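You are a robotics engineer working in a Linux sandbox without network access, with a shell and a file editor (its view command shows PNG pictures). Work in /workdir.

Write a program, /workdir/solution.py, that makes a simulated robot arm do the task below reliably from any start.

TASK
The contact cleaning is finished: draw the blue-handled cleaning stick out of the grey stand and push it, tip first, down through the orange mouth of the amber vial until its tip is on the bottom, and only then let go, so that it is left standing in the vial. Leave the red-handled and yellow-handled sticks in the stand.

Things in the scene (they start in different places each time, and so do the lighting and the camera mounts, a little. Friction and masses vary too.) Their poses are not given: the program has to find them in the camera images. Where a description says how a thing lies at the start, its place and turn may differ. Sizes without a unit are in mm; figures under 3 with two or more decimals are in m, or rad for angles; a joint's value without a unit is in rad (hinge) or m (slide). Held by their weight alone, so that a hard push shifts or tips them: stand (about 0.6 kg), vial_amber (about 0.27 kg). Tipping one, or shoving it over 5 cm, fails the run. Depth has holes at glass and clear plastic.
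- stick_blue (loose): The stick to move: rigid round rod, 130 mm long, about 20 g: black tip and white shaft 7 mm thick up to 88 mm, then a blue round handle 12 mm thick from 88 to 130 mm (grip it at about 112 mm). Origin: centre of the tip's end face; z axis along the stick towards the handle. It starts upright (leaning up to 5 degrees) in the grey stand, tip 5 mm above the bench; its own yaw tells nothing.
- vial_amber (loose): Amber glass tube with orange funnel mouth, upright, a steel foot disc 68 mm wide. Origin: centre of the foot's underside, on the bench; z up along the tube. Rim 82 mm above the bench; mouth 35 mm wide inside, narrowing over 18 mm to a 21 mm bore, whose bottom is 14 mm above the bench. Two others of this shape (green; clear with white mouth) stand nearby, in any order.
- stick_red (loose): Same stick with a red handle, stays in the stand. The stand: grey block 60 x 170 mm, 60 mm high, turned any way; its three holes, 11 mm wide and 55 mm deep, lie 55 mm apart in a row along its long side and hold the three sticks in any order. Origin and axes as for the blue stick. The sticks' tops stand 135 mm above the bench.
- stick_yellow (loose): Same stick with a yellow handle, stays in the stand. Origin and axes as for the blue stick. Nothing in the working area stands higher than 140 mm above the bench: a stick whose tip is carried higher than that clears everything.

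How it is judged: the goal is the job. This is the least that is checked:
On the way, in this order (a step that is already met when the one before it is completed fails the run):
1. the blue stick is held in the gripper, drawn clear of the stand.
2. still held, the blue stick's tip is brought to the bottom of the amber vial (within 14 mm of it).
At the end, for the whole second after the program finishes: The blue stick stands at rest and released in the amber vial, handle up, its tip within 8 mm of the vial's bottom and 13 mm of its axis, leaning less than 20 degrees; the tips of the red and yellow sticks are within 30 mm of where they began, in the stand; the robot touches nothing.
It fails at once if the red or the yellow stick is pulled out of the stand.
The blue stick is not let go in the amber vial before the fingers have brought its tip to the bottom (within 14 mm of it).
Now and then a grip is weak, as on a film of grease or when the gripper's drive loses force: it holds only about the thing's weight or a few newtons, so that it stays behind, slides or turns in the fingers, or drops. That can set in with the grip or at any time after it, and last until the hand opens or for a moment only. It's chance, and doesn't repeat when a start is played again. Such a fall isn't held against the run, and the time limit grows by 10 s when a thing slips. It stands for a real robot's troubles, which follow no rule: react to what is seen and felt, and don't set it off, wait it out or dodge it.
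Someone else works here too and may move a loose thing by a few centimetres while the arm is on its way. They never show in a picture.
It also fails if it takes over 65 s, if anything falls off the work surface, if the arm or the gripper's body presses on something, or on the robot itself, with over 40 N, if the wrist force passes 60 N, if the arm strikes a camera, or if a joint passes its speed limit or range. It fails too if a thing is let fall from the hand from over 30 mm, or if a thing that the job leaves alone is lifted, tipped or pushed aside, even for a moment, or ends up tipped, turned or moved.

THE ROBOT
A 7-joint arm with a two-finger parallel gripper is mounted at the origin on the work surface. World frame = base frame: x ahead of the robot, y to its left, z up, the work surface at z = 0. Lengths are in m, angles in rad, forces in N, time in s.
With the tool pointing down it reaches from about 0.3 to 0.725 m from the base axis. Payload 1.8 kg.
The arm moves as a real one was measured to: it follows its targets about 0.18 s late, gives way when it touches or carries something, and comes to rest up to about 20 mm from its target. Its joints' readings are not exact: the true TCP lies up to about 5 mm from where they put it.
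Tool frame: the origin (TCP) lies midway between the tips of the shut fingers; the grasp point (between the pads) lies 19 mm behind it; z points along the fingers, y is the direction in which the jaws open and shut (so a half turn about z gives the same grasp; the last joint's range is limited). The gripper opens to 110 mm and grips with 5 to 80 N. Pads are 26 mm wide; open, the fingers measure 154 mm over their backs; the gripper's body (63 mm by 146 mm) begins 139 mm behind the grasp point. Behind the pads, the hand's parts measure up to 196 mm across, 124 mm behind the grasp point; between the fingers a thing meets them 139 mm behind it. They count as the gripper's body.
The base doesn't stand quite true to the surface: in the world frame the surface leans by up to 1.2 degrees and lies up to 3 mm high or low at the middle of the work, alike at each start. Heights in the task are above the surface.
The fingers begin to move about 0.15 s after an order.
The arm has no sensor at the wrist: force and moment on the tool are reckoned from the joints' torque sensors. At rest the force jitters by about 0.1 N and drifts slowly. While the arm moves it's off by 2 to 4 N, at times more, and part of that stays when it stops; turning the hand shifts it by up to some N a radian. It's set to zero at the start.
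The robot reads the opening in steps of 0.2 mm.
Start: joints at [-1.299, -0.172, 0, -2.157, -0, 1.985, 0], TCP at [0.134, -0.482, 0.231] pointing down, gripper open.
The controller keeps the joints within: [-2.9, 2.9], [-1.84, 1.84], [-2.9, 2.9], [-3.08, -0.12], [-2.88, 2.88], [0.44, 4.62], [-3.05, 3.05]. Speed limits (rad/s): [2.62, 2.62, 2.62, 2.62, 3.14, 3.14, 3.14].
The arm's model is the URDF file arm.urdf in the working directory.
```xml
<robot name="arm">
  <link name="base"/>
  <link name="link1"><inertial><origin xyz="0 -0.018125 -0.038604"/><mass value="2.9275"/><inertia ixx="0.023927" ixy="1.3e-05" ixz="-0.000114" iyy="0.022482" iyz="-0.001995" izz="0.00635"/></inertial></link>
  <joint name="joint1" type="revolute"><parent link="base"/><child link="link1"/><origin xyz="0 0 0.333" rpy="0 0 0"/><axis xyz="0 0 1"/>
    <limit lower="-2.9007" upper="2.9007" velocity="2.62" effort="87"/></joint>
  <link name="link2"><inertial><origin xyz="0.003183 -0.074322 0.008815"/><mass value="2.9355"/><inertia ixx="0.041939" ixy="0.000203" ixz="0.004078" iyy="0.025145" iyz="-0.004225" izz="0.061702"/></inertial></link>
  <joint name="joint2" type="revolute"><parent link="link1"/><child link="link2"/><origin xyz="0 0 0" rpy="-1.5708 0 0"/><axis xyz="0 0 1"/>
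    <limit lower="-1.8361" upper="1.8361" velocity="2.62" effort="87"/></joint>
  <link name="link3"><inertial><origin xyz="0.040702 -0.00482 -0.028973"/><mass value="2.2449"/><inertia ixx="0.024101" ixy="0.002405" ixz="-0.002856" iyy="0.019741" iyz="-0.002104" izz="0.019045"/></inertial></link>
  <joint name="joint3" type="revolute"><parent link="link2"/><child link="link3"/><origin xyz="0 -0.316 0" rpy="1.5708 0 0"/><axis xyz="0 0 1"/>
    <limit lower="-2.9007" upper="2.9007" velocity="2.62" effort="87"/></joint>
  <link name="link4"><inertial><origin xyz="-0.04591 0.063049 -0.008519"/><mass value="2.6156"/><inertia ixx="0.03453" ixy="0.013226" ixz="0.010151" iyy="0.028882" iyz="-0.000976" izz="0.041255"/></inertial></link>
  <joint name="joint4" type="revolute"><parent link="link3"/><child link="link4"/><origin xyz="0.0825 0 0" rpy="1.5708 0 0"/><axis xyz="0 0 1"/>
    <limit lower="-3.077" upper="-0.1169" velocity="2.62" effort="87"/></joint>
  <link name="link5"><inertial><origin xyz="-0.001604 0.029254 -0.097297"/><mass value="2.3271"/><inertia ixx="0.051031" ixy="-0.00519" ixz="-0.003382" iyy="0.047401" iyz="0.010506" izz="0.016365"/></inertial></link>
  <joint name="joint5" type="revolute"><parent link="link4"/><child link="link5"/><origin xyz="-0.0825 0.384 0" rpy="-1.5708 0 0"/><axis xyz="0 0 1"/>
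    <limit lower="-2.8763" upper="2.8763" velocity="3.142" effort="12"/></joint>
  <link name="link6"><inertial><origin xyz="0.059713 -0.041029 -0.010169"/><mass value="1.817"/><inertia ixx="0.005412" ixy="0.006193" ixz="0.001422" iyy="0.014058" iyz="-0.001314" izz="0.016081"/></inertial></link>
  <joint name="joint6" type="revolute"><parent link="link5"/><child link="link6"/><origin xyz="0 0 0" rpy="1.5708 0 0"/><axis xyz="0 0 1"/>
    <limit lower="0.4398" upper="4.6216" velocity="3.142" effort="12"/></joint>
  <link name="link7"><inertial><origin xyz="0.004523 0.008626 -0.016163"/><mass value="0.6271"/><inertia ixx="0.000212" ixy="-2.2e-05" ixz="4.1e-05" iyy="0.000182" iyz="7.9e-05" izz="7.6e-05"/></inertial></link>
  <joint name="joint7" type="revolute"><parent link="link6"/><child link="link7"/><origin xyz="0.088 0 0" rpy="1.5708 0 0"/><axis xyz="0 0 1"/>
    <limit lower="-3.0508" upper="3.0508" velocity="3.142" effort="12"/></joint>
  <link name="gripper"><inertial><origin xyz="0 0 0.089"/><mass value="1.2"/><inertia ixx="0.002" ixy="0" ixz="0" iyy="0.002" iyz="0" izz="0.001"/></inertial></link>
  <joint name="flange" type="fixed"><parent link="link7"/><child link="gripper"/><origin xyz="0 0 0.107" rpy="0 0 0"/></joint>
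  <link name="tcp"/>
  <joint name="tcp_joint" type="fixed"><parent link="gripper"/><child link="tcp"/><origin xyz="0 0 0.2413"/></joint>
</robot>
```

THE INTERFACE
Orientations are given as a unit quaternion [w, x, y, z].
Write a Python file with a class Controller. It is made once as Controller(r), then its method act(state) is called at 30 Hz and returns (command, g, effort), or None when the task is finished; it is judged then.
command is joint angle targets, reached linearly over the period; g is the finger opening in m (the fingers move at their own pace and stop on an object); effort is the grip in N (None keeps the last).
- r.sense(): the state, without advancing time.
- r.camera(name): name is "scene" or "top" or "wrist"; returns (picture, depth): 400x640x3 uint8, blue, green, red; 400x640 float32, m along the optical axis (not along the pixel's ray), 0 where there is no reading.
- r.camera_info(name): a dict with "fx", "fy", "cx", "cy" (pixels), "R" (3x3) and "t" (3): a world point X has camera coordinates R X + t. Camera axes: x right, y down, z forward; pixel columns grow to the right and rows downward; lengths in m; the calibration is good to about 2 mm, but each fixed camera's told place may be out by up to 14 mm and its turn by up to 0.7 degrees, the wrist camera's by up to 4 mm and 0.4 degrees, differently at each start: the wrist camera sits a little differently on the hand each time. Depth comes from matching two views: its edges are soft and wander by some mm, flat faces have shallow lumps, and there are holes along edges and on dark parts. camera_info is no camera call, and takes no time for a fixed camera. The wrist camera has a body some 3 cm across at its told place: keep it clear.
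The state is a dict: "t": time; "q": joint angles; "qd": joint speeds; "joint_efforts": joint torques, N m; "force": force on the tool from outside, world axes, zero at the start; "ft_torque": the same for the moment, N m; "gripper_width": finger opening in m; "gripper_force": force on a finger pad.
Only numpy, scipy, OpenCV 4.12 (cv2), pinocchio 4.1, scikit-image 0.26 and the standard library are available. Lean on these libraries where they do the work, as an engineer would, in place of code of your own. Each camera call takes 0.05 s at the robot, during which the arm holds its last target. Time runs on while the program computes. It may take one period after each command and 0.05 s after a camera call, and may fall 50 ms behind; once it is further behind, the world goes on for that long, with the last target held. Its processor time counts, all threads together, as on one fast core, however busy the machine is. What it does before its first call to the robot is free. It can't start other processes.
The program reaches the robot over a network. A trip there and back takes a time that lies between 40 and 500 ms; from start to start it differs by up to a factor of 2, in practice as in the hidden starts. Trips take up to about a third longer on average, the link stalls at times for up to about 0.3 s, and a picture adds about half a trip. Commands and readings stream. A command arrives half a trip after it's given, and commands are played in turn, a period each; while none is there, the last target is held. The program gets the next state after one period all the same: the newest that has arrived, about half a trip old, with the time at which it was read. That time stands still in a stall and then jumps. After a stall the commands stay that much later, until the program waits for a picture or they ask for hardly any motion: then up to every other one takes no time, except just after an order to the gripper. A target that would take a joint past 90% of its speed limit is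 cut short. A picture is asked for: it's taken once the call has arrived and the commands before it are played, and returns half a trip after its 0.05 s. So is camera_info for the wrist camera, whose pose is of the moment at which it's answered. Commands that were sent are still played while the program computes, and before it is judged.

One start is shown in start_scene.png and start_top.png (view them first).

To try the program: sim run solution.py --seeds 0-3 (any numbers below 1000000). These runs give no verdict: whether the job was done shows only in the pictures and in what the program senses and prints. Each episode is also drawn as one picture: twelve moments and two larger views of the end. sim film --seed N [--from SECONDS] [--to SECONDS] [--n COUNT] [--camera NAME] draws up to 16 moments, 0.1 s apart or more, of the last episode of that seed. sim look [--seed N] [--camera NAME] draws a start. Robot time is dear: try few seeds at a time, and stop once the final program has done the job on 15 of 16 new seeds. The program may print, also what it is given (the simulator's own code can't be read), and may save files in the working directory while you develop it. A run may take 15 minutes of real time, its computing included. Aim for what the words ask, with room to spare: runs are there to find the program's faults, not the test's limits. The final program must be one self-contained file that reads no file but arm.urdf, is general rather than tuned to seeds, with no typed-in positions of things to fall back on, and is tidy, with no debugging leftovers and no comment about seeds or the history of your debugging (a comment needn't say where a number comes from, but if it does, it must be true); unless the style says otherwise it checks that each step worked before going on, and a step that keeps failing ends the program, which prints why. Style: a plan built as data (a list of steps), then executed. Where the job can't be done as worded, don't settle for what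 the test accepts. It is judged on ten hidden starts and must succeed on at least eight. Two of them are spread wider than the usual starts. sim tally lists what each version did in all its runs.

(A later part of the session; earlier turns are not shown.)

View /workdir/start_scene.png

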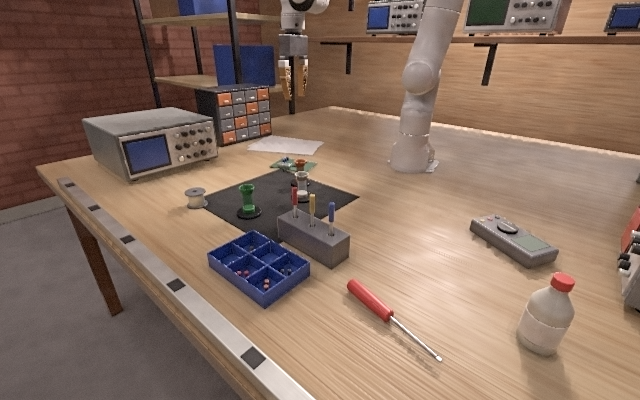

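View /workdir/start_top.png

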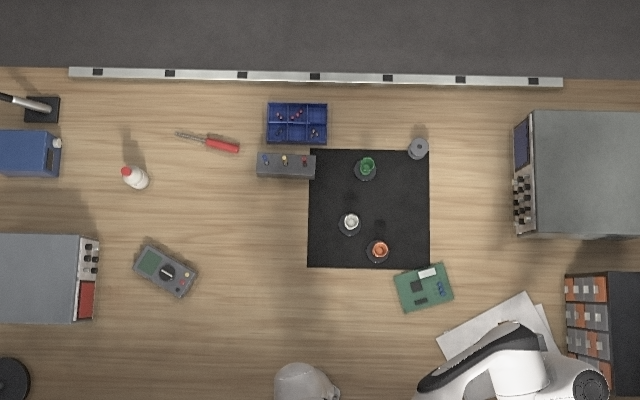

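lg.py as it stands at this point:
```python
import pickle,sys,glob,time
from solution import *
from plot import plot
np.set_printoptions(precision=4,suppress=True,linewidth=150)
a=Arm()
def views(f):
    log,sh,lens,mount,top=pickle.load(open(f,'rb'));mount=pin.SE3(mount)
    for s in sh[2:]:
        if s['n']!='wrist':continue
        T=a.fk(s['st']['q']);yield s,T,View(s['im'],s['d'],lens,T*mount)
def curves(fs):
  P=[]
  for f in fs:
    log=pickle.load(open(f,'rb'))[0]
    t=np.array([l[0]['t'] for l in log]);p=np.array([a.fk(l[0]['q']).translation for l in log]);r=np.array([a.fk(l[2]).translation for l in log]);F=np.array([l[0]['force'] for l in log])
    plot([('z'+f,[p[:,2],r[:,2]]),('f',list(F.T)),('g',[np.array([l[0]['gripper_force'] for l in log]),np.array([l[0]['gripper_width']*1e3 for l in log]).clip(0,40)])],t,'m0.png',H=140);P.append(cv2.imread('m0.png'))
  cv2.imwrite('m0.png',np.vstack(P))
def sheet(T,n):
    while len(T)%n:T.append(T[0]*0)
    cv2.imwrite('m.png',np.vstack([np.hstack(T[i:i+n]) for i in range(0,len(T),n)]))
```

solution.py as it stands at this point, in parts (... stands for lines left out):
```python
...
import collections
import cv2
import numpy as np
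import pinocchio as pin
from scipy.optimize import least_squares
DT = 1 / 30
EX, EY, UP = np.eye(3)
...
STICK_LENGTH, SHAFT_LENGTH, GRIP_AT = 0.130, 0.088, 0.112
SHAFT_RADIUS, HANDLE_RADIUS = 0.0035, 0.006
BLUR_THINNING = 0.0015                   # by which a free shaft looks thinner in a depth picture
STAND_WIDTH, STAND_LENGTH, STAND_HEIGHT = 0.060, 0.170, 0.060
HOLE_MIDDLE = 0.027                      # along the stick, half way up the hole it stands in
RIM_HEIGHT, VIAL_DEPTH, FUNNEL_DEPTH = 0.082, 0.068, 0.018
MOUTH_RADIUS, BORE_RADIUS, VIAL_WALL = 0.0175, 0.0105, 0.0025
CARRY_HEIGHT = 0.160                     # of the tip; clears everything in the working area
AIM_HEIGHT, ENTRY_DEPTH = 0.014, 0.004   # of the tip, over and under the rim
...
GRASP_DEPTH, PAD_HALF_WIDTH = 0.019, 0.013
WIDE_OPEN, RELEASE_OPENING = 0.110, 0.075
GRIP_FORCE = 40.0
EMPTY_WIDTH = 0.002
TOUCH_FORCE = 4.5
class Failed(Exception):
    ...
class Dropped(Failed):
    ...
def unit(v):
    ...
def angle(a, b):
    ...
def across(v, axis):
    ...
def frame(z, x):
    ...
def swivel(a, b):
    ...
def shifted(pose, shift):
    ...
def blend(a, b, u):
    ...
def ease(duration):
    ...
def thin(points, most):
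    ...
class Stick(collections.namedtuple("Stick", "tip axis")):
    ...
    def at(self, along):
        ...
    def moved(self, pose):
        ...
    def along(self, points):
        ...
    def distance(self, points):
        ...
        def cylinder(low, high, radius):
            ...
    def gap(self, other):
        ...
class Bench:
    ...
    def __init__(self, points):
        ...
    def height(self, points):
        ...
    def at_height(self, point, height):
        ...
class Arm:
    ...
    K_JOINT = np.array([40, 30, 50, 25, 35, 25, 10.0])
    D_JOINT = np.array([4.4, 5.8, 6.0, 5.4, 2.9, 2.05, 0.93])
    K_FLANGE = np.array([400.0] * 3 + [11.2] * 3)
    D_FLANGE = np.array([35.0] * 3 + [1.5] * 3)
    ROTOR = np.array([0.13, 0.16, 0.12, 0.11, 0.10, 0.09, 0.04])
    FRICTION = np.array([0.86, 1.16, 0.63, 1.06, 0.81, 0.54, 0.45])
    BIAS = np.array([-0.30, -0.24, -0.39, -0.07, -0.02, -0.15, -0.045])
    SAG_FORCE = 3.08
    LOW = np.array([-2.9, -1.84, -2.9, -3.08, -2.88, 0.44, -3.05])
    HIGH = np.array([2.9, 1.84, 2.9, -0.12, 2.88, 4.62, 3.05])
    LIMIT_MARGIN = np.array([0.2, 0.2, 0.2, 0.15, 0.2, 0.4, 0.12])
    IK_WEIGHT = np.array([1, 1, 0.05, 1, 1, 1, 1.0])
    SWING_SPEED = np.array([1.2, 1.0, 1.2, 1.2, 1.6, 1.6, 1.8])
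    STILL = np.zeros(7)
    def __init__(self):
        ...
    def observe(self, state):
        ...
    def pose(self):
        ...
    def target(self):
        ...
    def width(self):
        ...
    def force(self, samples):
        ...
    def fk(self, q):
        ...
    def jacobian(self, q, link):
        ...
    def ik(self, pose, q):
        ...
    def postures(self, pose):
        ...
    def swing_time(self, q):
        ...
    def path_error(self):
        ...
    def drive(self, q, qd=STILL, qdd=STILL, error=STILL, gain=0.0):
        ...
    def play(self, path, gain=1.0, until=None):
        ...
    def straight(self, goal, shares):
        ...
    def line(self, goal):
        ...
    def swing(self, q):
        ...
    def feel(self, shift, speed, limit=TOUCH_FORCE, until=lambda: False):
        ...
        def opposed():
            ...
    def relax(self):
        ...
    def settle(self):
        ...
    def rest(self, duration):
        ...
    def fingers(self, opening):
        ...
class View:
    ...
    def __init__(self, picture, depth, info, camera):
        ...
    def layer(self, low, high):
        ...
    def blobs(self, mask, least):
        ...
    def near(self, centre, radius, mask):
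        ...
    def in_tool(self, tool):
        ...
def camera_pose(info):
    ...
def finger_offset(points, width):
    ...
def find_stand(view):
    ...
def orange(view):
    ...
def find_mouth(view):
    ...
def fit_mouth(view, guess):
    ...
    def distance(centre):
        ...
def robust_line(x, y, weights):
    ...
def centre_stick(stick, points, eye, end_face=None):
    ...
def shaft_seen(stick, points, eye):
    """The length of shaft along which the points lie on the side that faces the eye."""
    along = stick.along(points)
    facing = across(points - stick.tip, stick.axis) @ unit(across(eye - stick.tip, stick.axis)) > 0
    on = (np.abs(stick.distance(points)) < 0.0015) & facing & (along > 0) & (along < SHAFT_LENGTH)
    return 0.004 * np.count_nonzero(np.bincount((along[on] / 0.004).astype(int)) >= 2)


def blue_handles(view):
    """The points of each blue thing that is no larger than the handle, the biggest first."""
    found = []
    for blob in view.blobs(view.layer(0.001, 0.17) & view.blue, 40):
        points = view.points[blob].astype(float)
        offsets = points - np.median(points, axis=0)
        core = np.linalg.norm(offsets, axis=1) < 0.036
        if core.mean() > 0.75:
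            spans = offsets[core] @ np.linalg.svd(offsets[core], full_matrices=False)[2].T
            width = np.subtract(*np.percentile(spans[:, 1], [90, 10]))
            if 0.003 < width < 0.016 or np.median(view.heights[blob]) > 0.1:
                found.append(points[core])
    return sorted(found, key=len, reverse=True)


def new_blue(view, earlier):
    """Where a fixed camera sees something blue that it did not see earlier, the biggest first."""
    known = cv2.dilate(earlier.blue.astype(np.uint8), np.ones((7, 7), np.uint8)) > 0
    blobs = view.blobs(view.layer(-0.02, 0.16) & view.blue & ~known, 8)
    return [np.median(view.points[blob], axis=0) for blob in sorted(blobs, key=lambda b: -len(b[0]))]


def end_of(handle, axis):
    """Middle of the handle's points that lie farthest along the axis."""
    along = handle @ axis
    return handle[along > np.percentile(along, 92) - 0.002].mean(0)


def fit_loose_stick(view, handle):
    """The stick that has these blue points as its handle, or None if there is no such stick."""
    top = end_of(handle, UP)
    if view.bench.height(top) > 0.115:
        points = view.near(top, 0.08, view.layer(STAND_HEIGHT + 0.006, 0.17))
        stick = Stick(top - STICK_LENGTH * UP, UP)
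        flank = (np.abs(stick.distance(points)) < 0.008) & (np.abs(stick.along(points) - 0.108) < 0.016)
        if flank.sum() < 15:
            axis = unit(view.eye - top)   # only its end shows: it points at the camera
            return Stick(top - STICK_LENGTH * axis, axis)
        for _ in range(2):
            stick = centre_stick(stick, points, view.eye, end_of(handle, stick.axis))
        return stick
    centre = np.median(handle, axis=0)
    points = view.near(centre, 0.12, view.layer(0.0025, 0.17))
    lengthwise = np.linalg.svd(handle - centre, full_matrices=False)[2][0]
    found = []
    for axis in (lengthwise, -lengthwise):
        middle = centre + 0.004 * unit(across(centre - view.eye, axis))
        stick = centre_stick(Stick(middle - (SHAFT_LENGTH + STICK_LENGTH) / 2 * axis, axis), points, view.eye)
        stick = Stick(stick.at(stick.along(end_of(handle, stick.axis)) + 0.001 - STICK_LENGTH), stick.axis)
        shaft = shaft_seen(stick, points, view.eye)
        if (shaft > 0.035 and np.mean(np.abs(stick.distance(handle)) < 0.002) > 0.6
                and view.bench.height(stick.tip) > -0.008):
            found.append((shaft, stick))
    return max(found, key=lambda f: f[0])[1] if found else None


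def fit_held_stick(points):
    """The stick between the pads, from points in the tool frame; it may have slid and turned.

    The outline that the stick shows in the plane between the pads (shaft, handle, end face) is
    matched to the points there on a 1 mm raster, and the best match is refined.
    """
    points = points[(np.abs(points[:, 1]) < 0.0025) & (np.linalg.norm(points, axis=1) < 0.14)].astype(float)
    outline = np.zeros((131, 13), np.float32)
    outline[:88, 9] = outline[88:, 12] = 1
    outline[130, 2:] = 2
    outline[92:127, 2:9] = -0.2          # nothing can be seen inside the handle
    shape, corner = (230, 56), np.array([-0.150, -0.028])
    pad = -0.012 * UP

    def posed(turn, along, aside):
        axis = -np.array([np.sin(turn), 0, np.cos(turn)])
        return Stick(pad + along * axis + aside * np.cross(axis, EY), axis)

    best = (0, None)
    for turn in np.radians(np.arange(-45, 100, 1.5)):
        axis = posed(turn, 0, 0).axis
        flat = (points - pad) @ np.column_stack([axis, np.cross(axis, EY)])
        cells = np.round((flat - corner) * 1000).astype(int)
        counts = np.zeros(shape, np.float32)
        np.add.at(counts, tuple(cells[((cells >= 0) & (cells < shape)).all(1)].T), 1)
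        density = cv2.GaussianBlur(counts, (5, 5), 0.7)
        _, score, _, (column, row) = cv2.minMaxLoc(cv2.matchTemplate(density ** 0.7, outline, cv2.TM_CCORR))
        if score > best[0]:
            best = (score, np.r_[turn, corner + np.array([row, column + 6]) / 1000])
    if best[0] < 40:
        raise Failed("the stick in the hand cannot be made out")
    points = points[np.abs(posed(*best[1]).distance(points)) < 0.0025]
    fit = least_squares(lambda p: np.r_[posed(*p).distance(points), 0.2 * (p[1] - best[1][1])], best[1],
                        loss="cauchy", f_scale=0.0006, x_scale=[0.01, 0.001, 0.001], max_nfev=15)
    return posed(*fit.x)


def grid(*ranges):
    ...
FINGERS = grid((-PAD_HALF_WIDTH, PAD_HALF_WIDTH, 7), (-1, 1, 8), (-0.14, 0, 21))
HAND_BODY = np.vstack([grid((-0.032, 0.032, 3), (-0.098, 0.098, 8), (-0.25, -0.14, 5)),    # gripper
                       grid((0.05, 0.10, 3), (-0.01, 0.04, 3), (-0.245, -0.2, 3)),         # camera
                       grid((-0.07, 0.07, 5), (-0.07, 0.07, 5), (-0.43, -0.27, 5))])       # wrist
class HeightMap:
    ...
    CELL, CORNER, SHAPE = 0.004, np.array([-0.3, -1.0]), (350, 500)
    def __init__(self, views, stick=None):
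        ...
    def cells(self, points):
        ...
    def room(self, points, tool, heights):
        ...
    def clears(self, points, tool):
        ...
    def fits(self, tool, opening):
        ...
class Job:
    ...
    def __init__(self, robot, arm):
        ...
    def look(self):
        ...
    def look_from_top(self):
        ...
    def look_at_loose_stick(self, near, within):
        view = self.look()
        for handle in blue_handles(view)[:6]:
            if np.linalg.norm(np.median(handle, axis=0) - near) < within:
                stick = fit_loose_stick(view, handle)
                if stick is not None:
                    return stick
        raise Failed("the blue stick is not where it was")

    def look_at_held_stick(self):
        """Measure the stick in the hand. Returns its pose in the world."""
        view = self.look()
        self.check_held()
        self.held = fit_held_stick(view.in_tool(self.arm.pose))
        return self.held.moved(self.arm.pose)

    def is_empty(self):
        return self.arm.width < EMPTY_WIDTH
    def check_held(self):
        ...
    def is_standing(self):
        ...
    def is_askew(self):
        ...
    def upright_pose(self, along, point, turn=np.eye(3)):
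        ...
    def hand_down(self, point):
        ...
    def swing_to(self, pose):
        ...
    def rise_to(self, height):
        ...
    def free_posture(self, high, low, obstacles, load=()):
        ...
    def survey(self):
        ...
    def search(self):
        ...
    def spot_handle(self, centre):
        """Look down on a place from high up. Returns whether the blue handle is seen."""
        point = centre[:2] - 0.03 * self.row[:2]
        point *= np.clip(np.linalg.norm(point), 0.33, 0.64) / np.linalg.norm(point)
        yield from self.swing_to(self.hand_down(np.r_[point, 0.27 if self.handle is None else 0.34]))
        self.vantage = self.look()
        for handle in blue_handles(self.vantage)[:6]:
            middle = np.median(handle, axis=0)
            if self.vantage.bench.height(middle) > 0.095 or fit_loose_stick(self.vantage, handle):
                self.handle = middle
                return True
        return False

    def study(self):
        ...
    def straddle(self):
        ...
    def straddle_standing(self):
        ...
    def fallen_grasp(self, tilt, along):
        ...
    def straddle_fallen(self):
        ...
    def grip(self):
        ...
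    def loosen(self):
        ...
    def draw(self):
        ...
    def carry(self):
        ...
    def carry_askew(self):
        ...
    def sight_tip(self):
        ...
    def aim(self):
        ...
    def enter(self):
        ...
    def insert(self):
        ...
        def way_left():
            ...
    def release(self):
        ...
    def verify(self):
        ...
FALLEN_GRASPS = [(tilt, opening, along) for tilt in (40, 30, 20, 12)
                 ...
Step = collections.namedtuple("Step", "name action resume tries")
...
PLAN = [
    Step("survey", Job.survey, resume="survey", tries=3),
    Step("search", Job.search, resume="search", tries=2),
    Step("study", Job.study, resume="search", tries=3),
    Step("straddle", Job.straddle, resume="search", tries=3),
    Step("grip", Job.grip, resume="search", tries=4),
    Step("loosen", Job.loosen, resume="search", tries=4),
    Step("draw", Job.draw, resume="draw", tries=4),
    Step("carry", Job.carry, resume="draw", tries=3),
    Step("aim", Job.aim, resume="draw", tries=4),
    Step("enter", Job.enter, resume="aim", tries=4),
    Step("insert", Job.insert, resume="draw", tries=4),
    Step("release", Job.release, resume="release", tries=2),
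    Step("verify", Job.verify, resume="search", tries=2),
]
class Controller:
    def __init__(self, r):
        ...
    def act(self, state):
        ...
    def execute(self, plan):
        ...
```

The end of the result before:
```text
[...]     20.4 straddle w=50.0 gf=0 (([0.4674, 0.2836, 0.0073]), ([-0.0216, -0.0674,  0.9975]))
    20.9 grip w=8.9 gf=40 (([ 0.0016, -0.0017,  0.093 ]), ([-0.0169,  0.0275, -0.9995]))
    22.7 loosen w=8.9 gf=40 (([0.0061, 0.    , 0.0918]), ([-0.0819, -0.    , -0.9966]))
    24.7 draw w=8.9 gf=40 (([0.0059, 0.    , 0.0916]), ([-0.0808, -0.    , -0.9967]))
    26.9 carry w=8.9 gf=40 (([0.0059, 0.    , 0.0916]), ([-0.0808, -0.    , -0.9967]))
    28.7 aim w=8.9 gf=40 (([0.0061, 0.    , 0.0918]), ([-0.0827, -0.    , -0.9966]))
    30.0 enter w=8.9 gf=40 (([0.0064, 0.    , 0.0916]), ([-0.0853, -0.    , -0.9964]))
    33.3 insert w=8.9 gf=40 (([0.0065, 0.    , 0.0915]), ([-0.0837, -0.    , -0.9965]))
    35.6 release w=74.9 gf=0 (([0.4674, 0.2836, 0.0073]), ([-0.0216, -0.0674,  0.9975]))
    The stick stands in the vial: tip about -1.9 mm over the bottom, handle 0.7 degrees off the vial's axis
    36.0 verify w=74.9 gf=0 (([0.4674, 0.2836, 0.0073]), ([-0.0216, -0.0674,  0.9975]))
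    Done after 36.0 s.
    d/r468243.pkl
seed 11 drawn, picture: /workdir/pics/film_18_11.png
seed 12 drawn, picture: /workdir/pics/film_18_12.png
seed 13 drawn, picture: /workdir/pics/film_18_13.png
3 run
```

```bash
cd /workdir; cat > v6.py <<'E'
from lg import *
tiles=[]
for f in sys.argv[1:]:
    _,_,i,mount,_=pickle.load(open(f,'rb'))
    for s,P,v in views(f):
        if s['tag'] not in('study','straddle'):continue
        cam=P*pin.SE3(mount)
        hs=[h for h in blue_handles(v) if np.median(h[:,2])>.09]
        if not hs:continue
        def pr(p):
            c=cam.actInv(np.array(p,float));return np.array([c[0]/c[2]*i['fx']+i['cx'],c[1]/c[2]*i['fy']+i['cy']])
        c=pr(np.median(hs[0],0)).astype(int)-[25,55];c=np.clip(c,0,[590,310])
        im=cv2.resize(s['im'][c[1]:c[1]+90,c[0]:c[0]+50],None,fx=4,fy=4,interpolation=0);im2=im.copy()
        z=v.heights[c[1]:c[1]+90,c[0]:c[0]+50];d=cv2.resize(cv2.applyColorMap(np.clip((z-.04)/.11*255,0,255).astype('u1'),cv2.COLORMAP_TURBO),None,fx=4,fy=4,interpolation=0)
        Z=lambda p:tuple(((pr(p)-c+.5)*4).astype(int).tolist())
        for p in hs[0]:cv2.circle(im2,Z(p),1,(0,255,255),-1)
        k=fit_loose_stick(v,hs[0]);print(s['st']['t'],k,len(hs[0]))
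        B=swivel(UP,k.axis)
        for al,r in((.13,.006),(.088,.006),(.055,.0035)):
            for x in(im,d):cv2.polylines(x,[np.array([Z(k.at(al)+r*B@[np.cos(t),np.sin(t),0]) for t in np.arange(0,6.3,.3)])],True,(0,255,0) if x is im else (0,0,0))
        tiles.append(np.hstack([im,im2,d]))
sheet(tiles,3)
E
python3 v6.py d/r468243.pkl
```

View /workdir/m.png

```text
5.425 Stick(tip=array([0.4648, 0.2779, 0.0083]), axis=array([-0.0096, -0.0235,  0.9997])) 146
6.6417 Stick(tip=array([0.4642, 0.2815, 0.008 ]), axis=array([-0.0032, -0.059 ,  0.9983])) 112
8.2333 Stick(tip=array([0.4662, 0.2838, 0.0073]), axis=array([-0.0205, -0.081 ,  0.9965])) 85
15.5833 Stick(tip=array([0.4652, 0.2805, 0.0085]), axis=array([-0.026 , -0.0375,  0.999 ])) 163
16.85 Stick(tip=array([0.4648, 0.2824, 0.0079]), axis=array([-0.0069, -0.0644,  0.9979])) 99
17.9 Stick(tip=array([0.4658, 0.2894, 0.0084]), axis=array([-0.0151, -0.1212,  0.9925])) 60
19.25 None 77
Traceback (most recent call last):
  File "/workdir/v6.py", line 18, in <module>
    B=swivel(UP,k.axis)
                ^^^^^^
AttributeError: 'NoneType' object has no attribute 'axis'
```

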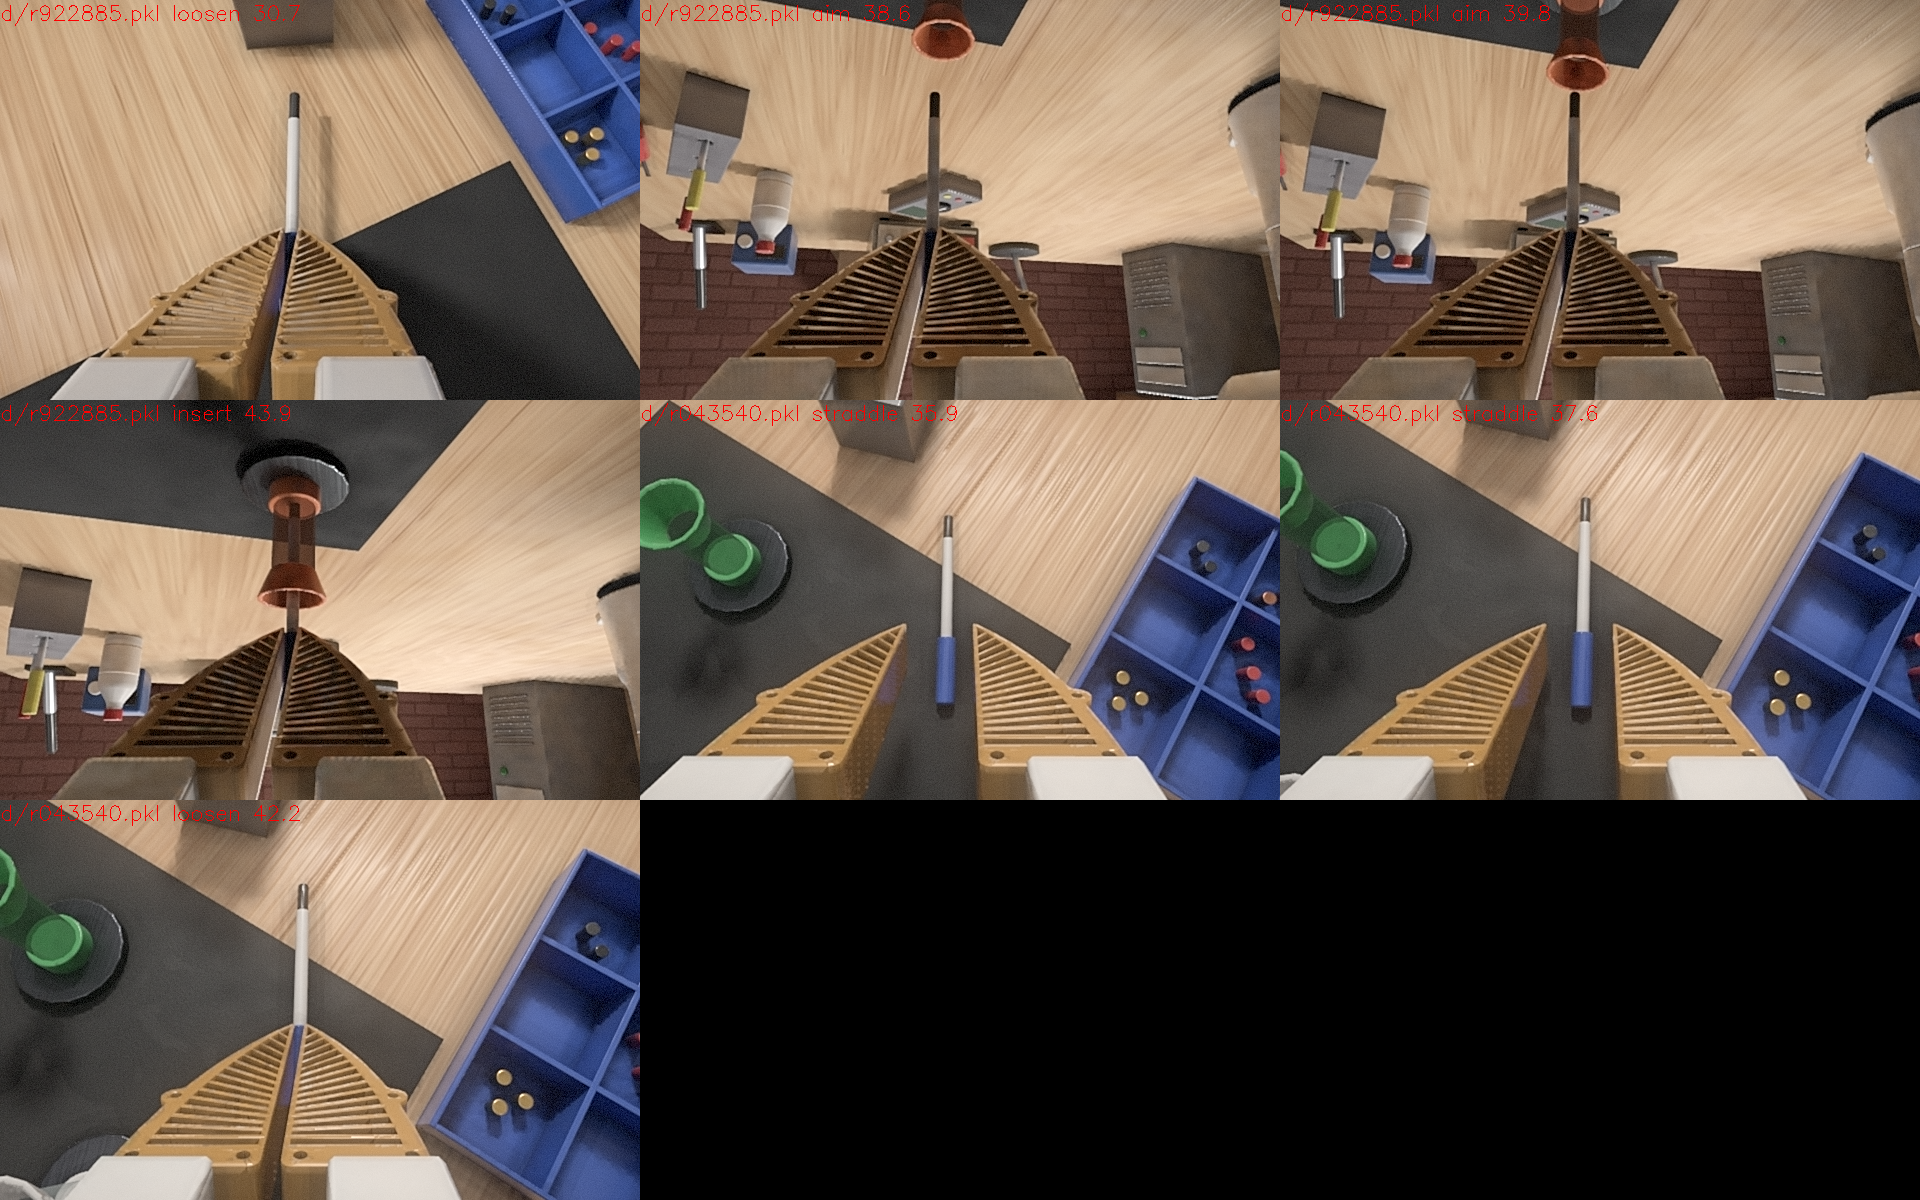

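```bash
cd /workdir; sed -i 's/        B=swivel(UP,k.axis)/        k=k or Stick(np.median(hs[0],0)-.11*UP,UP);B=swivel(UP,k.axis)/' v6.py; python3 v6.py d/r468243.pkl >/dev/null
```

View /workdir/m.png

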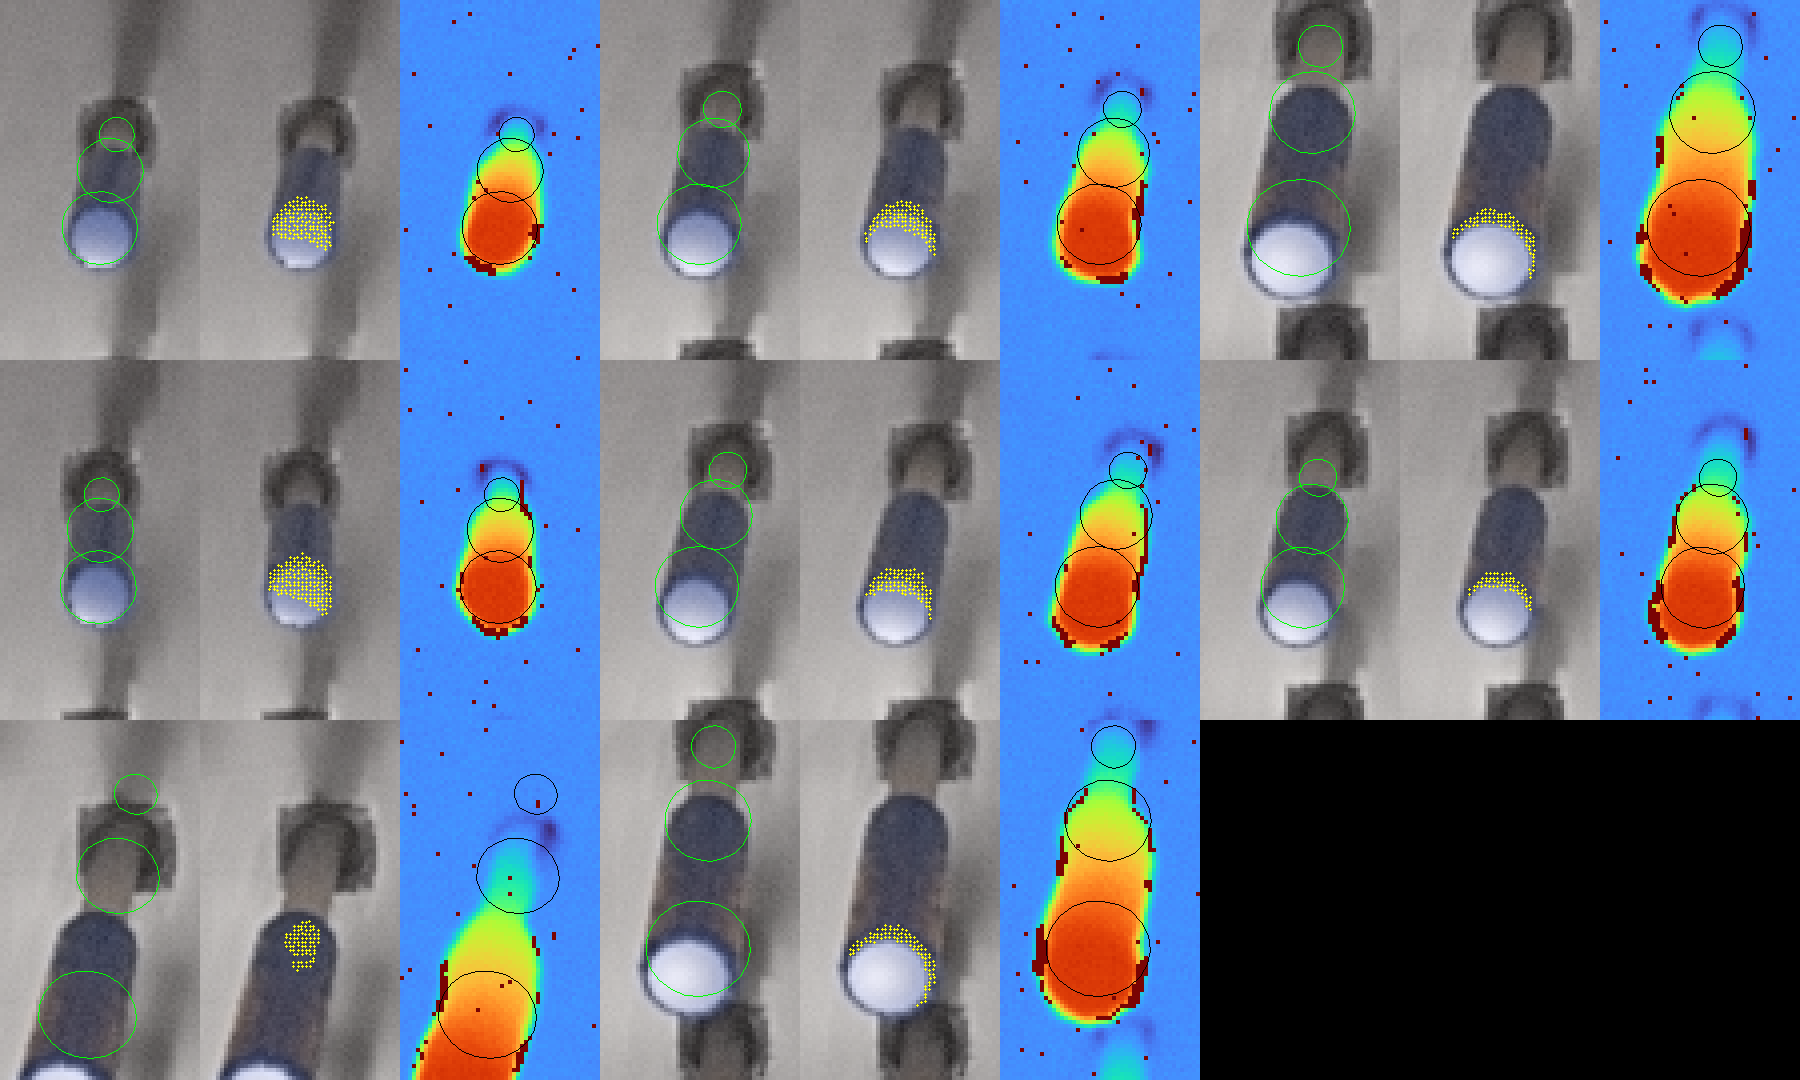

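```bash
cd /workdir; python3 - <<'E'
s=open('solution.py').read()
def rep(a,b):
    global s
    assert s.count(a)==1,(s.count(a),a)
    s=s.replace(a,b)
a=s.index('def blue_handles');b=s.index('def new_blue')
s=s[:a]+s[b:]
a=s.index('def fit_loose_stick');b=s.index('def fit_held_stick')
s=s[:a]+'''def standing_handles(view):
    """Points of each bluish thing as slim and as high as a standing handle, the bluest first.

    Glare can whiten the handle's end, so it is found by its shape and only told apart by colour.
    """
    found = []
    for blob in view.blobs(view.layer(0.116, 0.155), 30):
        points, colours = view.points[blob].astype(float), view.picture[blob].astype(int)
        spread = np.percentile(np.linalg.norm((points - np.median(points, axis=0))[:, :2], axis=1), 90)
        cast = colours[:, 0] - colours[:, 2]
        blueness = np.mean(cast > 5) - 2 * np.mean(cast < -30)
        if 0.003 < spread < 0.013 and blueness > 0.1:
            found.append((blueness, points))
    return [points for _, points in sorted(found, key=lambda f: -f[0])]


def fit_standing_stick(view, handle):
    top = end_of(handle, UP)
    points = view.near(top, 0.08, view.layer(STAND_HEIGHT + 0.006, 0.17))
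    stick = Stick(top - STICK_LENGTH * UP, UP)
    flank = (np.abs(stick.distance(points)) < 0.008) & (np.abs(stick.along(points) - 0.108) < 0.016)
    if flank.sum() < 15:
        axis = unit(view.eye - top)   # only its end shows: it points at the camera
        return Stick(top - STICK_LENGTH * axis, axis)
    for _ in range(2):
        stick = centre_stick(stick, points, view.eye, end_of(handle, stick.axis))
    return stick


def fallen_handles(view):
    """Points of each low blue thing that is no larger than the handle, the biggest first."""
    found = []
    for blob in view.blobs(view.layer(0.001, 0.125) & view.blue, 40):
        points = view.points[blob].astype(float)
        offsets = points - np.median(points, axis=0)
        core = np.linalg.norm(offsets, axis=1) < 0.036
        if core.mean() > 0.75:
            spans = offsets[core] @ np.linalg.svd(offsets[core], full_matrices=False)[2].T
            length, width, _ = np.subtract(*np.percentile(spans, [90, 10], axis=0))
            if length > 0.015 and 0.003 < width < 0.016:
                found.append(points[core])
    return sorted(found, key=len, reverse=True)[:6]


def fit_fallen_stick(view, handle):
    """The stick with these points as its handle, or None if no shaft leads away from them."""
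    centre = np.median(handle, axis=0)
    points = view.near(centre, 0.12, view.layer(0.0025, 0.17))
    lengthwise = np.linalg.svd(handle - centre, full_matrices=False)[2][0]
    found = []
    for axis in (lengthwise, -lengthwise):
        middle = centre + 0.004 * unit(across(centre - view.eye, axis))
        stick = centre_stick(Stick(middle - (SHAFT_LENGTH + STICK_LENGTH) / 2 * axis, axis), points, view.eye)
        stick = Stick(stick.at(stick.along(end_of(handle, stick.axis)) + 0.002 - STICK_LENGTH), stick.axis)
        shaft = shaft_seen(stick, points, view.eye)
        if (shaft > 0.035 and np.mean(np.abs(stick.distance(handle)) < 0.002) > 0.6
                and view.bench.height(stick.tip) > -0.008 and 15 < angle(stick.axis, UP) < 130):
            found.append((shaft, stick))
    return max(found, key=lambda f: f[0])[1] if found else None


def find_loose_stick(view, near, within):
    """The blue stick, if its handle is seen within a distance of a place; else None."""
    for handles, fit in ((standing_handles, fit_standing_stick), (fallen_handles, fit_fallen_stick)):
        for handle in handles(view):
            if np.linalg.norm((np.median(handle, axis=0) - near)[:2]) < within:
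                stick = fit(view, handle)
                if stick is not None:
                    return stick
    return None


'''+s[b:]
rep('''        view = self.look()
        for handle in blue_handles(view)[:6]:
            if np.linalg.norm(np.median(handle, axis=0) - near) < within:
                stick = fit_loose_stick(view, handle)
                if stick is not None:
                    return stick
        raise Failed("the blue stick is not where it was")
''','''        for _ in range(2):
            stick = find_loose_stick(self.look(), near, within)
            if stick is not None:
                return stick
        raise Failed("the blue stick is not where it was")
''')
rep('''        for handle in blue_handles(self.vantage)[:6]:
            middle = np.median(handle, axis=0)
            if self.vantage.bench.height(middle) > 0.095 or fit_loose_stick(self.vantage, handle):
                self.handle = middle
                return True
        return False
''','''        stick = find_loose_stick(self.vantage, centre, 0.5)
        if stick is not None:
            self.handle = stick.at(GRIP_AT)
        return stick is not None
''')
open('solution.py','w').write(s)
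E
cat > t2.py <<'E'
from lg import *
for f in sys.argv[1:]:
  print(f)
  for s,P,v in views(f):
    if s['tag'] in('search','study','straddle','verify'):
        sc=[]
        for blob in v.blobs(v.layer(0.116, 0.155), 30):
            p=v.points[blob];c=v.picture[blob].astype(int);c=c[:,0]-c[:,2];sp=np.percentile(np.linalg.norm((p-np.median(p,0))[:,:2],axis=1),90)
            if sp<.02:sc.append((round(float(sp*1e3),1),round(float(np.mean(c>5)-2*np.mean(c<-30)),2)))
        k=find_loose_stick(v,P.translation,.5)
        print(s['tag'][:5],round(s['st']['t']),k and (P.rotation.T@(k.axis-v.bench.normal))[:2].round(3),k and k.at(.112),sc)
E
python3 t2.py d/r*.pkl
```

```text
d/r043540.pkl
searc 3 [-0.016  0.014] [0.4733 0.1865 0.1192] [(5.0, -2.0), (5.8, -1.99), (5.9, 0.94)]
study 5 [0.002 0.008] [0.4733 0.1865 0.1187] [(5.8, -2.0), (5.4, -1.99), (6.4, 0.88)]
strad 6 [ 0.012 -0.009] [0.4738 0.1866 0.1188] [(5.8, -2.0), (5.6, -2.0), (6.5, 0.86), (17.2, -2.0), (9.0, -1.82)]
strad 7 [-0.004  0.004] [0.4739 0.187  0.1188] [(5.7, -1.99), (5.8, -1.93), (14.1, -1.92), (17.8, -2.0), (6.6, 0.79)]
searc 13 [-0.005 -0.017] [0.4724 0.1854 0.1191] [(6.3, -2.0), (4.9, -2.0), (5.9, 1.0)]
study 15 [0.005 0.012] [0.4721 0.186  0.1189] [(5.7, -2.0), (5.4, -1.99), (6.2, 0.9)]
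strad 16 [ 0.01  -0.007] [0.4726 0.1864 0.1188] [(5.8, -2.0), (5.4, -2.0), (6.5, 0.87), (10.3, -2.0), (7.8, -1.49), (13.8, -2.0)]
strad 17 [-0.001 -0.002] [0.4728 0.1866 0.1186] [(5.7, -1.99), (5.9, -1.9), (17.7, -2.0), (14.0, -1.93), (6.7, 0.79)]
searc 27 [ 0.972 -0.284] [ 0.6505 -0.0571  0.0105] [(10.0, -2.0), (9.3, -1.69)]
study 29 [ 0.971 -0.285] [ 0.6518 -0.0565  0.0109] []
strad 36 [-1.37   0.012] [ 0.6511 -0.0538  0.0111] [(18.8, -1.99), (7.5, 0.0), (2.6, -2.0)]
strad 38 [-1.372  0.01 ] [ 0.6514 -0.0536  0.011 ] [(19.0, -1.02), (18.7, -1.0)]
d/r116890.pkl
searc 5 [0.03  0.008] [0.5497 0.2671 0.1223] [(6.2, 1.0), (6.6, -1.96), (6.8, -2.0), (12.8, -1.98)]
study 6 [-0.006 -0.003] [0.5511 0.2664 0.1217] [(6.4, 1.0), (7.5, -2.0), (6.5, -2.0)]
strad 7 [ 0.016 -0.006] [0.5514 0.2665 0.1216] [(7.1, 1.0), (13.6, -2.0), (11.7, -1.6), (9.3, -2.0), (7.1, -1.98), (5.1, -2.0)]
strad 9 [0.008 0.006] [0.552  0.2665 0.1214] [(19.3, -2.0), (13.8, -1.83), (6.8, 1.0), (7.6, -1.95)]
searc 16 [0.943 0.303] [ 0.5784 -0.378   0.0075] []
study 18 [0.935 0.301] [ 0.5797 -0.385   0.0073] []
searc 21 [0.941 0.307] [ 0.5782 -0.3773  0.0078] []
study 23 [0.937 0.297] [ 0.58   -0.3848  0.0075] []
searc 26 [0.941 0.305] [ 0.5783 -0.3772  0.0077] []
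study 28 [0.288 0.931] [ 0.2937 -0.3757  0.0128] []
d/r291898.pkl
searc 3 [0.003 0.01 ] [0.6355 0.1873 0.1242] [(5.2, -2.0), (5.8, -1.98), (6.7, 1.0)]
study 5 [-0.002  0.006] [0.6357 0.1873 0.1243] [(5.6, -1.98), (5.5, -1.96), (6.6, 1.0)]
strad 6 [ 0.007 -0.002] [0.6358 0.1872 0.1243] [(5.3, -1.99), (5.7, -2.0), (6.2, 0.99), (5.8, -1.59), (13.7, -2.0)]
strad 8 [0.009 0.   ] [0.6356 0.1876 0.1244] [(5.6, -1.98), (5.9, -1.97), (19.1, -2.0), (13.8, -1.88), (6.5, 0.91), (10.8, -2.0)]
verif 23 [ 0.001 -0.007] [ 0.5846 -0.1913  0.1289] [(7.3, 0.9)]
d/r387600.pkl
searc 4 [ 0.005 -0.014] [0.4721 0.282  0.1168] [(5.9, -2.0), (6.0, 1.0), (6.5, -1.99)]
study 5 [ 0.003 -0.003] [0.4738 0.2825 0.1172] [(5.4, -2.0), (6.9, 1.0), (6.5, -2.0)]
strad 7 [-0.003  0.006] [0.4737 0.2827 0.1171] [(5.7, -2.0), (6.3, 1.0), (18.7, -2.0), (13.4, -1.65), (7.0, -2.0)]
strad 8 [0.006 0.001] [0.4743 0.2827 0.117 ] [(5.8, -2.0), (19.0, -2.0), (14.3, -1.85), (6.8, 1.0), (7.5, -2.0)]
searc 14 [0.007 0.031] [0.4679 0.2776 0.117 ] [(4.9, -2.0), (5.3, 1.0), (6.5, -2.0), (13.7, -2.0)]
study 15 [0.059 0.021] [0.4698 0.2775 0.1169] [(5.7, -2.0), (6.2, 1.0), (6.7, -2.0)]
strad 17 [0.072 0.042] [0.47   0.2776 0.1165] [(6.3, -2.0), (6.8, 1.0), (17.4, -2.0), (10.0, -2.0), (7.9, -2.0)]
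strad 18 [0.068 0.04 ] [0.4708 0.2777 0.1163] [(6.3, -2.0), (19.0, -2.0), (14.1, -1.9), (6.7, 1.0), (7.6, -2.0)]
verif 34 [-0.002  0.008] [ 0.5749 -0.2614  0.124 ] [(6.6, 0.94)]
d/r468243.pkl
searc 4 [-0.002 -0.118] [0.4602 0.2755 0.1213] [(5.4, 1.0), (5.1, -2.0), (6.4, -2.0), (14.9, -1.87)]
study 5 [-0.005 -0.009] [0.4638 0.2761 0.1201] [(6.4, 1.0), (7.1, -1.99), (7.0, -2.0)]
strad 7 [ 0.002 -0.005] [0.4636 0.2767 0.1201] [(6.6, 0.98), (16.7, -1.98), (7.0, -1.66), (7.5, -2.0), (5.1, -2.0)]
strad 8 [0.01  0.006] [0.464  0.2767 0.1198] [(17.7, -1.57), (14.9, -1.77), (7.2, 0.84), (8.3, -2.0)]
searc 14 [ 0.095 -0.112] [0.4635 0.2775 0.1205] [(5.6, 1.0), (6.2, -2.0), (7.5, -1.97)]
study 16 [-0.01   0.009] [0.4624 0.2771 0.1204] [(6.1, 0.99), (7.1, -1.99), (7.9, -2.0)]
strad 17 [ 0.003 -0.004] [0.4639 0.2772 0.1201] [(7.2, 0.98), (7.6, -1.83), (13.3, -1.96), (8.4, -2.0), (5.4, -2.0)]
strad 18 [0.002 0.002] [0.4643 0.2773 0.1201] [(7.3, 0.95), (14.1, -0.99), (8.0, -2.0), (5.7, -2.0)]
strad 19 [ 0.016 -0.01 ] [0.4658 0.2776 0.1199] [(18.2, -1.66), (15.3, -1.76), (7.0, 0.81), (8.0, -2.0)]
strad 20 [ 0.006 -0.001] [0.4652 0.2777 0.1199] [(18.5, -1.61), (14.0, -1.75), (7.1, 0.82), (8.0, -1.99)]
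verif 36 [-0.002 -0.003] [ 0.6032 -0.1473  0.1287] [(6.3, 0.86)]
d/r659382.pkl
searc 4 [-0.011 -0.058] [0.4474 0.1161 0.1174] [(5.1, 1.0), (5.3, -2.0), (7.4, -2.0), (8.8, -2.0)]
study 5 [ 0.006 -0.005] [0.4497 0.1151 0.1175] [(6.6, 1.0), (7.2, -2.0), (7.7, -2.0)]
strad 6 [0.003 0.006] [0.4499 0.1149 0.1175] [(7.0, 1.0), (6.0, -1.54), (18.3, -1.97), (7.8, -2.0), (5.3, -2.0)]
strad 8 [0.006 0.002] [0.4501 0.1149 0.1175] [(15.2, -1.78), (18.6, -1.37), (6.7, 0.98), (7.2, -2.0)]
verif 22 [ 0.005 -0.002] [ 0.4846 -0.2062  0.1247] [(6.7, 0.67)]
searc 25 [0.054 0.154] [ 0.4871 -0.2039  0.1249] [(6.2, 0.93)]
study 27 [ 0.012 -0.004] [ 0.4854 -0.2072  0.1249] [(7.1, 0.75)]
strad 28 [0.009 0.004] [ 0.4855 -0.207   0.1248] [(7.1, 0.81), (9.6, -2.0), (9.3, -2.0)]
strad 29 [ 0.005 -0.002] [ 0.4859 -0.2069  0.1249] [(11.5, -2.0), (19.0, -1.99), (7.0, 0.99)]
searc 32 [0.125 0.135] [ 0.4866 -0.2029  0.1251] [(5.6, 0.97)]
study 34 [ 0.011 -0.003] [ 0.4856 -0.2067  0.1248] [(7.0, 0.69)]
strad 35 [-0.002  0.009] [ 0.4852 -0.207   0.1247] [(7.2, 0.81), (17.9, -1.9)]
strad 36 [-0.002 -0.002] [ 0.4855 -0.2072  0.1248] [(12.8, -2.0), (18.2, -1.99), (7.1, 0.95)]
verif 49 [0.016 0.006] [ 0.4834 -0.2071  0.1248] [(7.0, 0.74)]
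d/r739897.pkl
searc 4 [0.011 0.09 ] [0.395  0.2015 0.1195] [(5.0, 1.0), (5.1, -2.0), (6.3, -2.0)]
study 5 [-0.005  0.004] [0.3948 0.2013 0.1191] [(6.3, 1.0), (7.1, -2.0), (7.5, -2.0)]
strad 7 [0.012 0.003] [0.3947 0.2009 0.1187] [(6.9, 1.0), (9.1, -1.62), (6.1, -2.0), (10.9, -2.0), (12.0, -1.49), (7.3, -1.99), (5.2, -2.0)]
strad 8 [0.005 0.004] [0.395  0.201  0.1186] [(18.5, -1.38), (14.7, -1.85), (6.5, 1.0), (7.2, -2.0)]
searc 14 [-0.056  0.045] [0.3914 0.205  0.1186] [(5.8, 1.0), (6.8, -2.0), (6.6, -2.0)]
study 15 [-0.039  0.047] [0.3919 0.206  0.1188] [(6.1, 1.0), (7.5, -2.0), (6.6, -2.0)]
strad 17 [-0.038  0.046] [0.3912 0.2061 0.1185] [(6.5, 1.0), (8.1, -2.0), (7.2, -2.0), (8.7, -2.0), (6.8, -1.99), (5.4, -2.0)]
strad 18 [-0.049  0.049] [0.3915 0.2061 0.1185] [(18.1, -1.34), (14.9, -1.87), (6.5, 1.0), (7.0, -1.97)]
verif 34 [-0.003  0.009] [ 0.4314 -0.3763  0.1245] [(7.0, 0.47)]
d/r922885.pkl
searc 3 [ 0.013 -0.005] [0.6447 0.2209 0.1208] [(6.5, -2.0), (6.0, 1.0), (7.2, -1.94), (13.7, -2.0)]
study 5 [0.027 0.007] [0.6444 0.2214 0.1205] [(5.3, -2.0), (6.5, 1.0), (6.3, -2.0)]
strad 6 [ 0.008 -0.005] [0.6452 0.2214 0.1205] [(5.9, -2.0), (6.9, 1.0), (8.9, -1.65), (7.4, -2.0)]
strad 7 [ 0.002 -0.004] [0.6453 0.2213 0.1204] [(5.8, -1.98), (19.0, -2.0), (13.6, -1.87), (6.9, 0.96), (6.7, -2.0)]
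searc 16 [0.984 0.097] [ 0.5531 -0.0062  0.006 ] [(6.6, -2.0), (5.1, -2.0)]
study 17 [0.982 0.118] [ 0.5536 -0.0052  0.0062] []
strad 25 [-1.355  0.018] [ 0.5552 -0.001   0.0065] [(18.5, -1.98)]
strad 26 [-1.356  0.011] [ 0.5558 -0.0012  0.0067] [(18.8, -1.03), (18.6, -1.0)]
verif 50 [0.02 0.01] [ 0.4214 -0.0884  0.1216] [(6.6, 0.61)]
```

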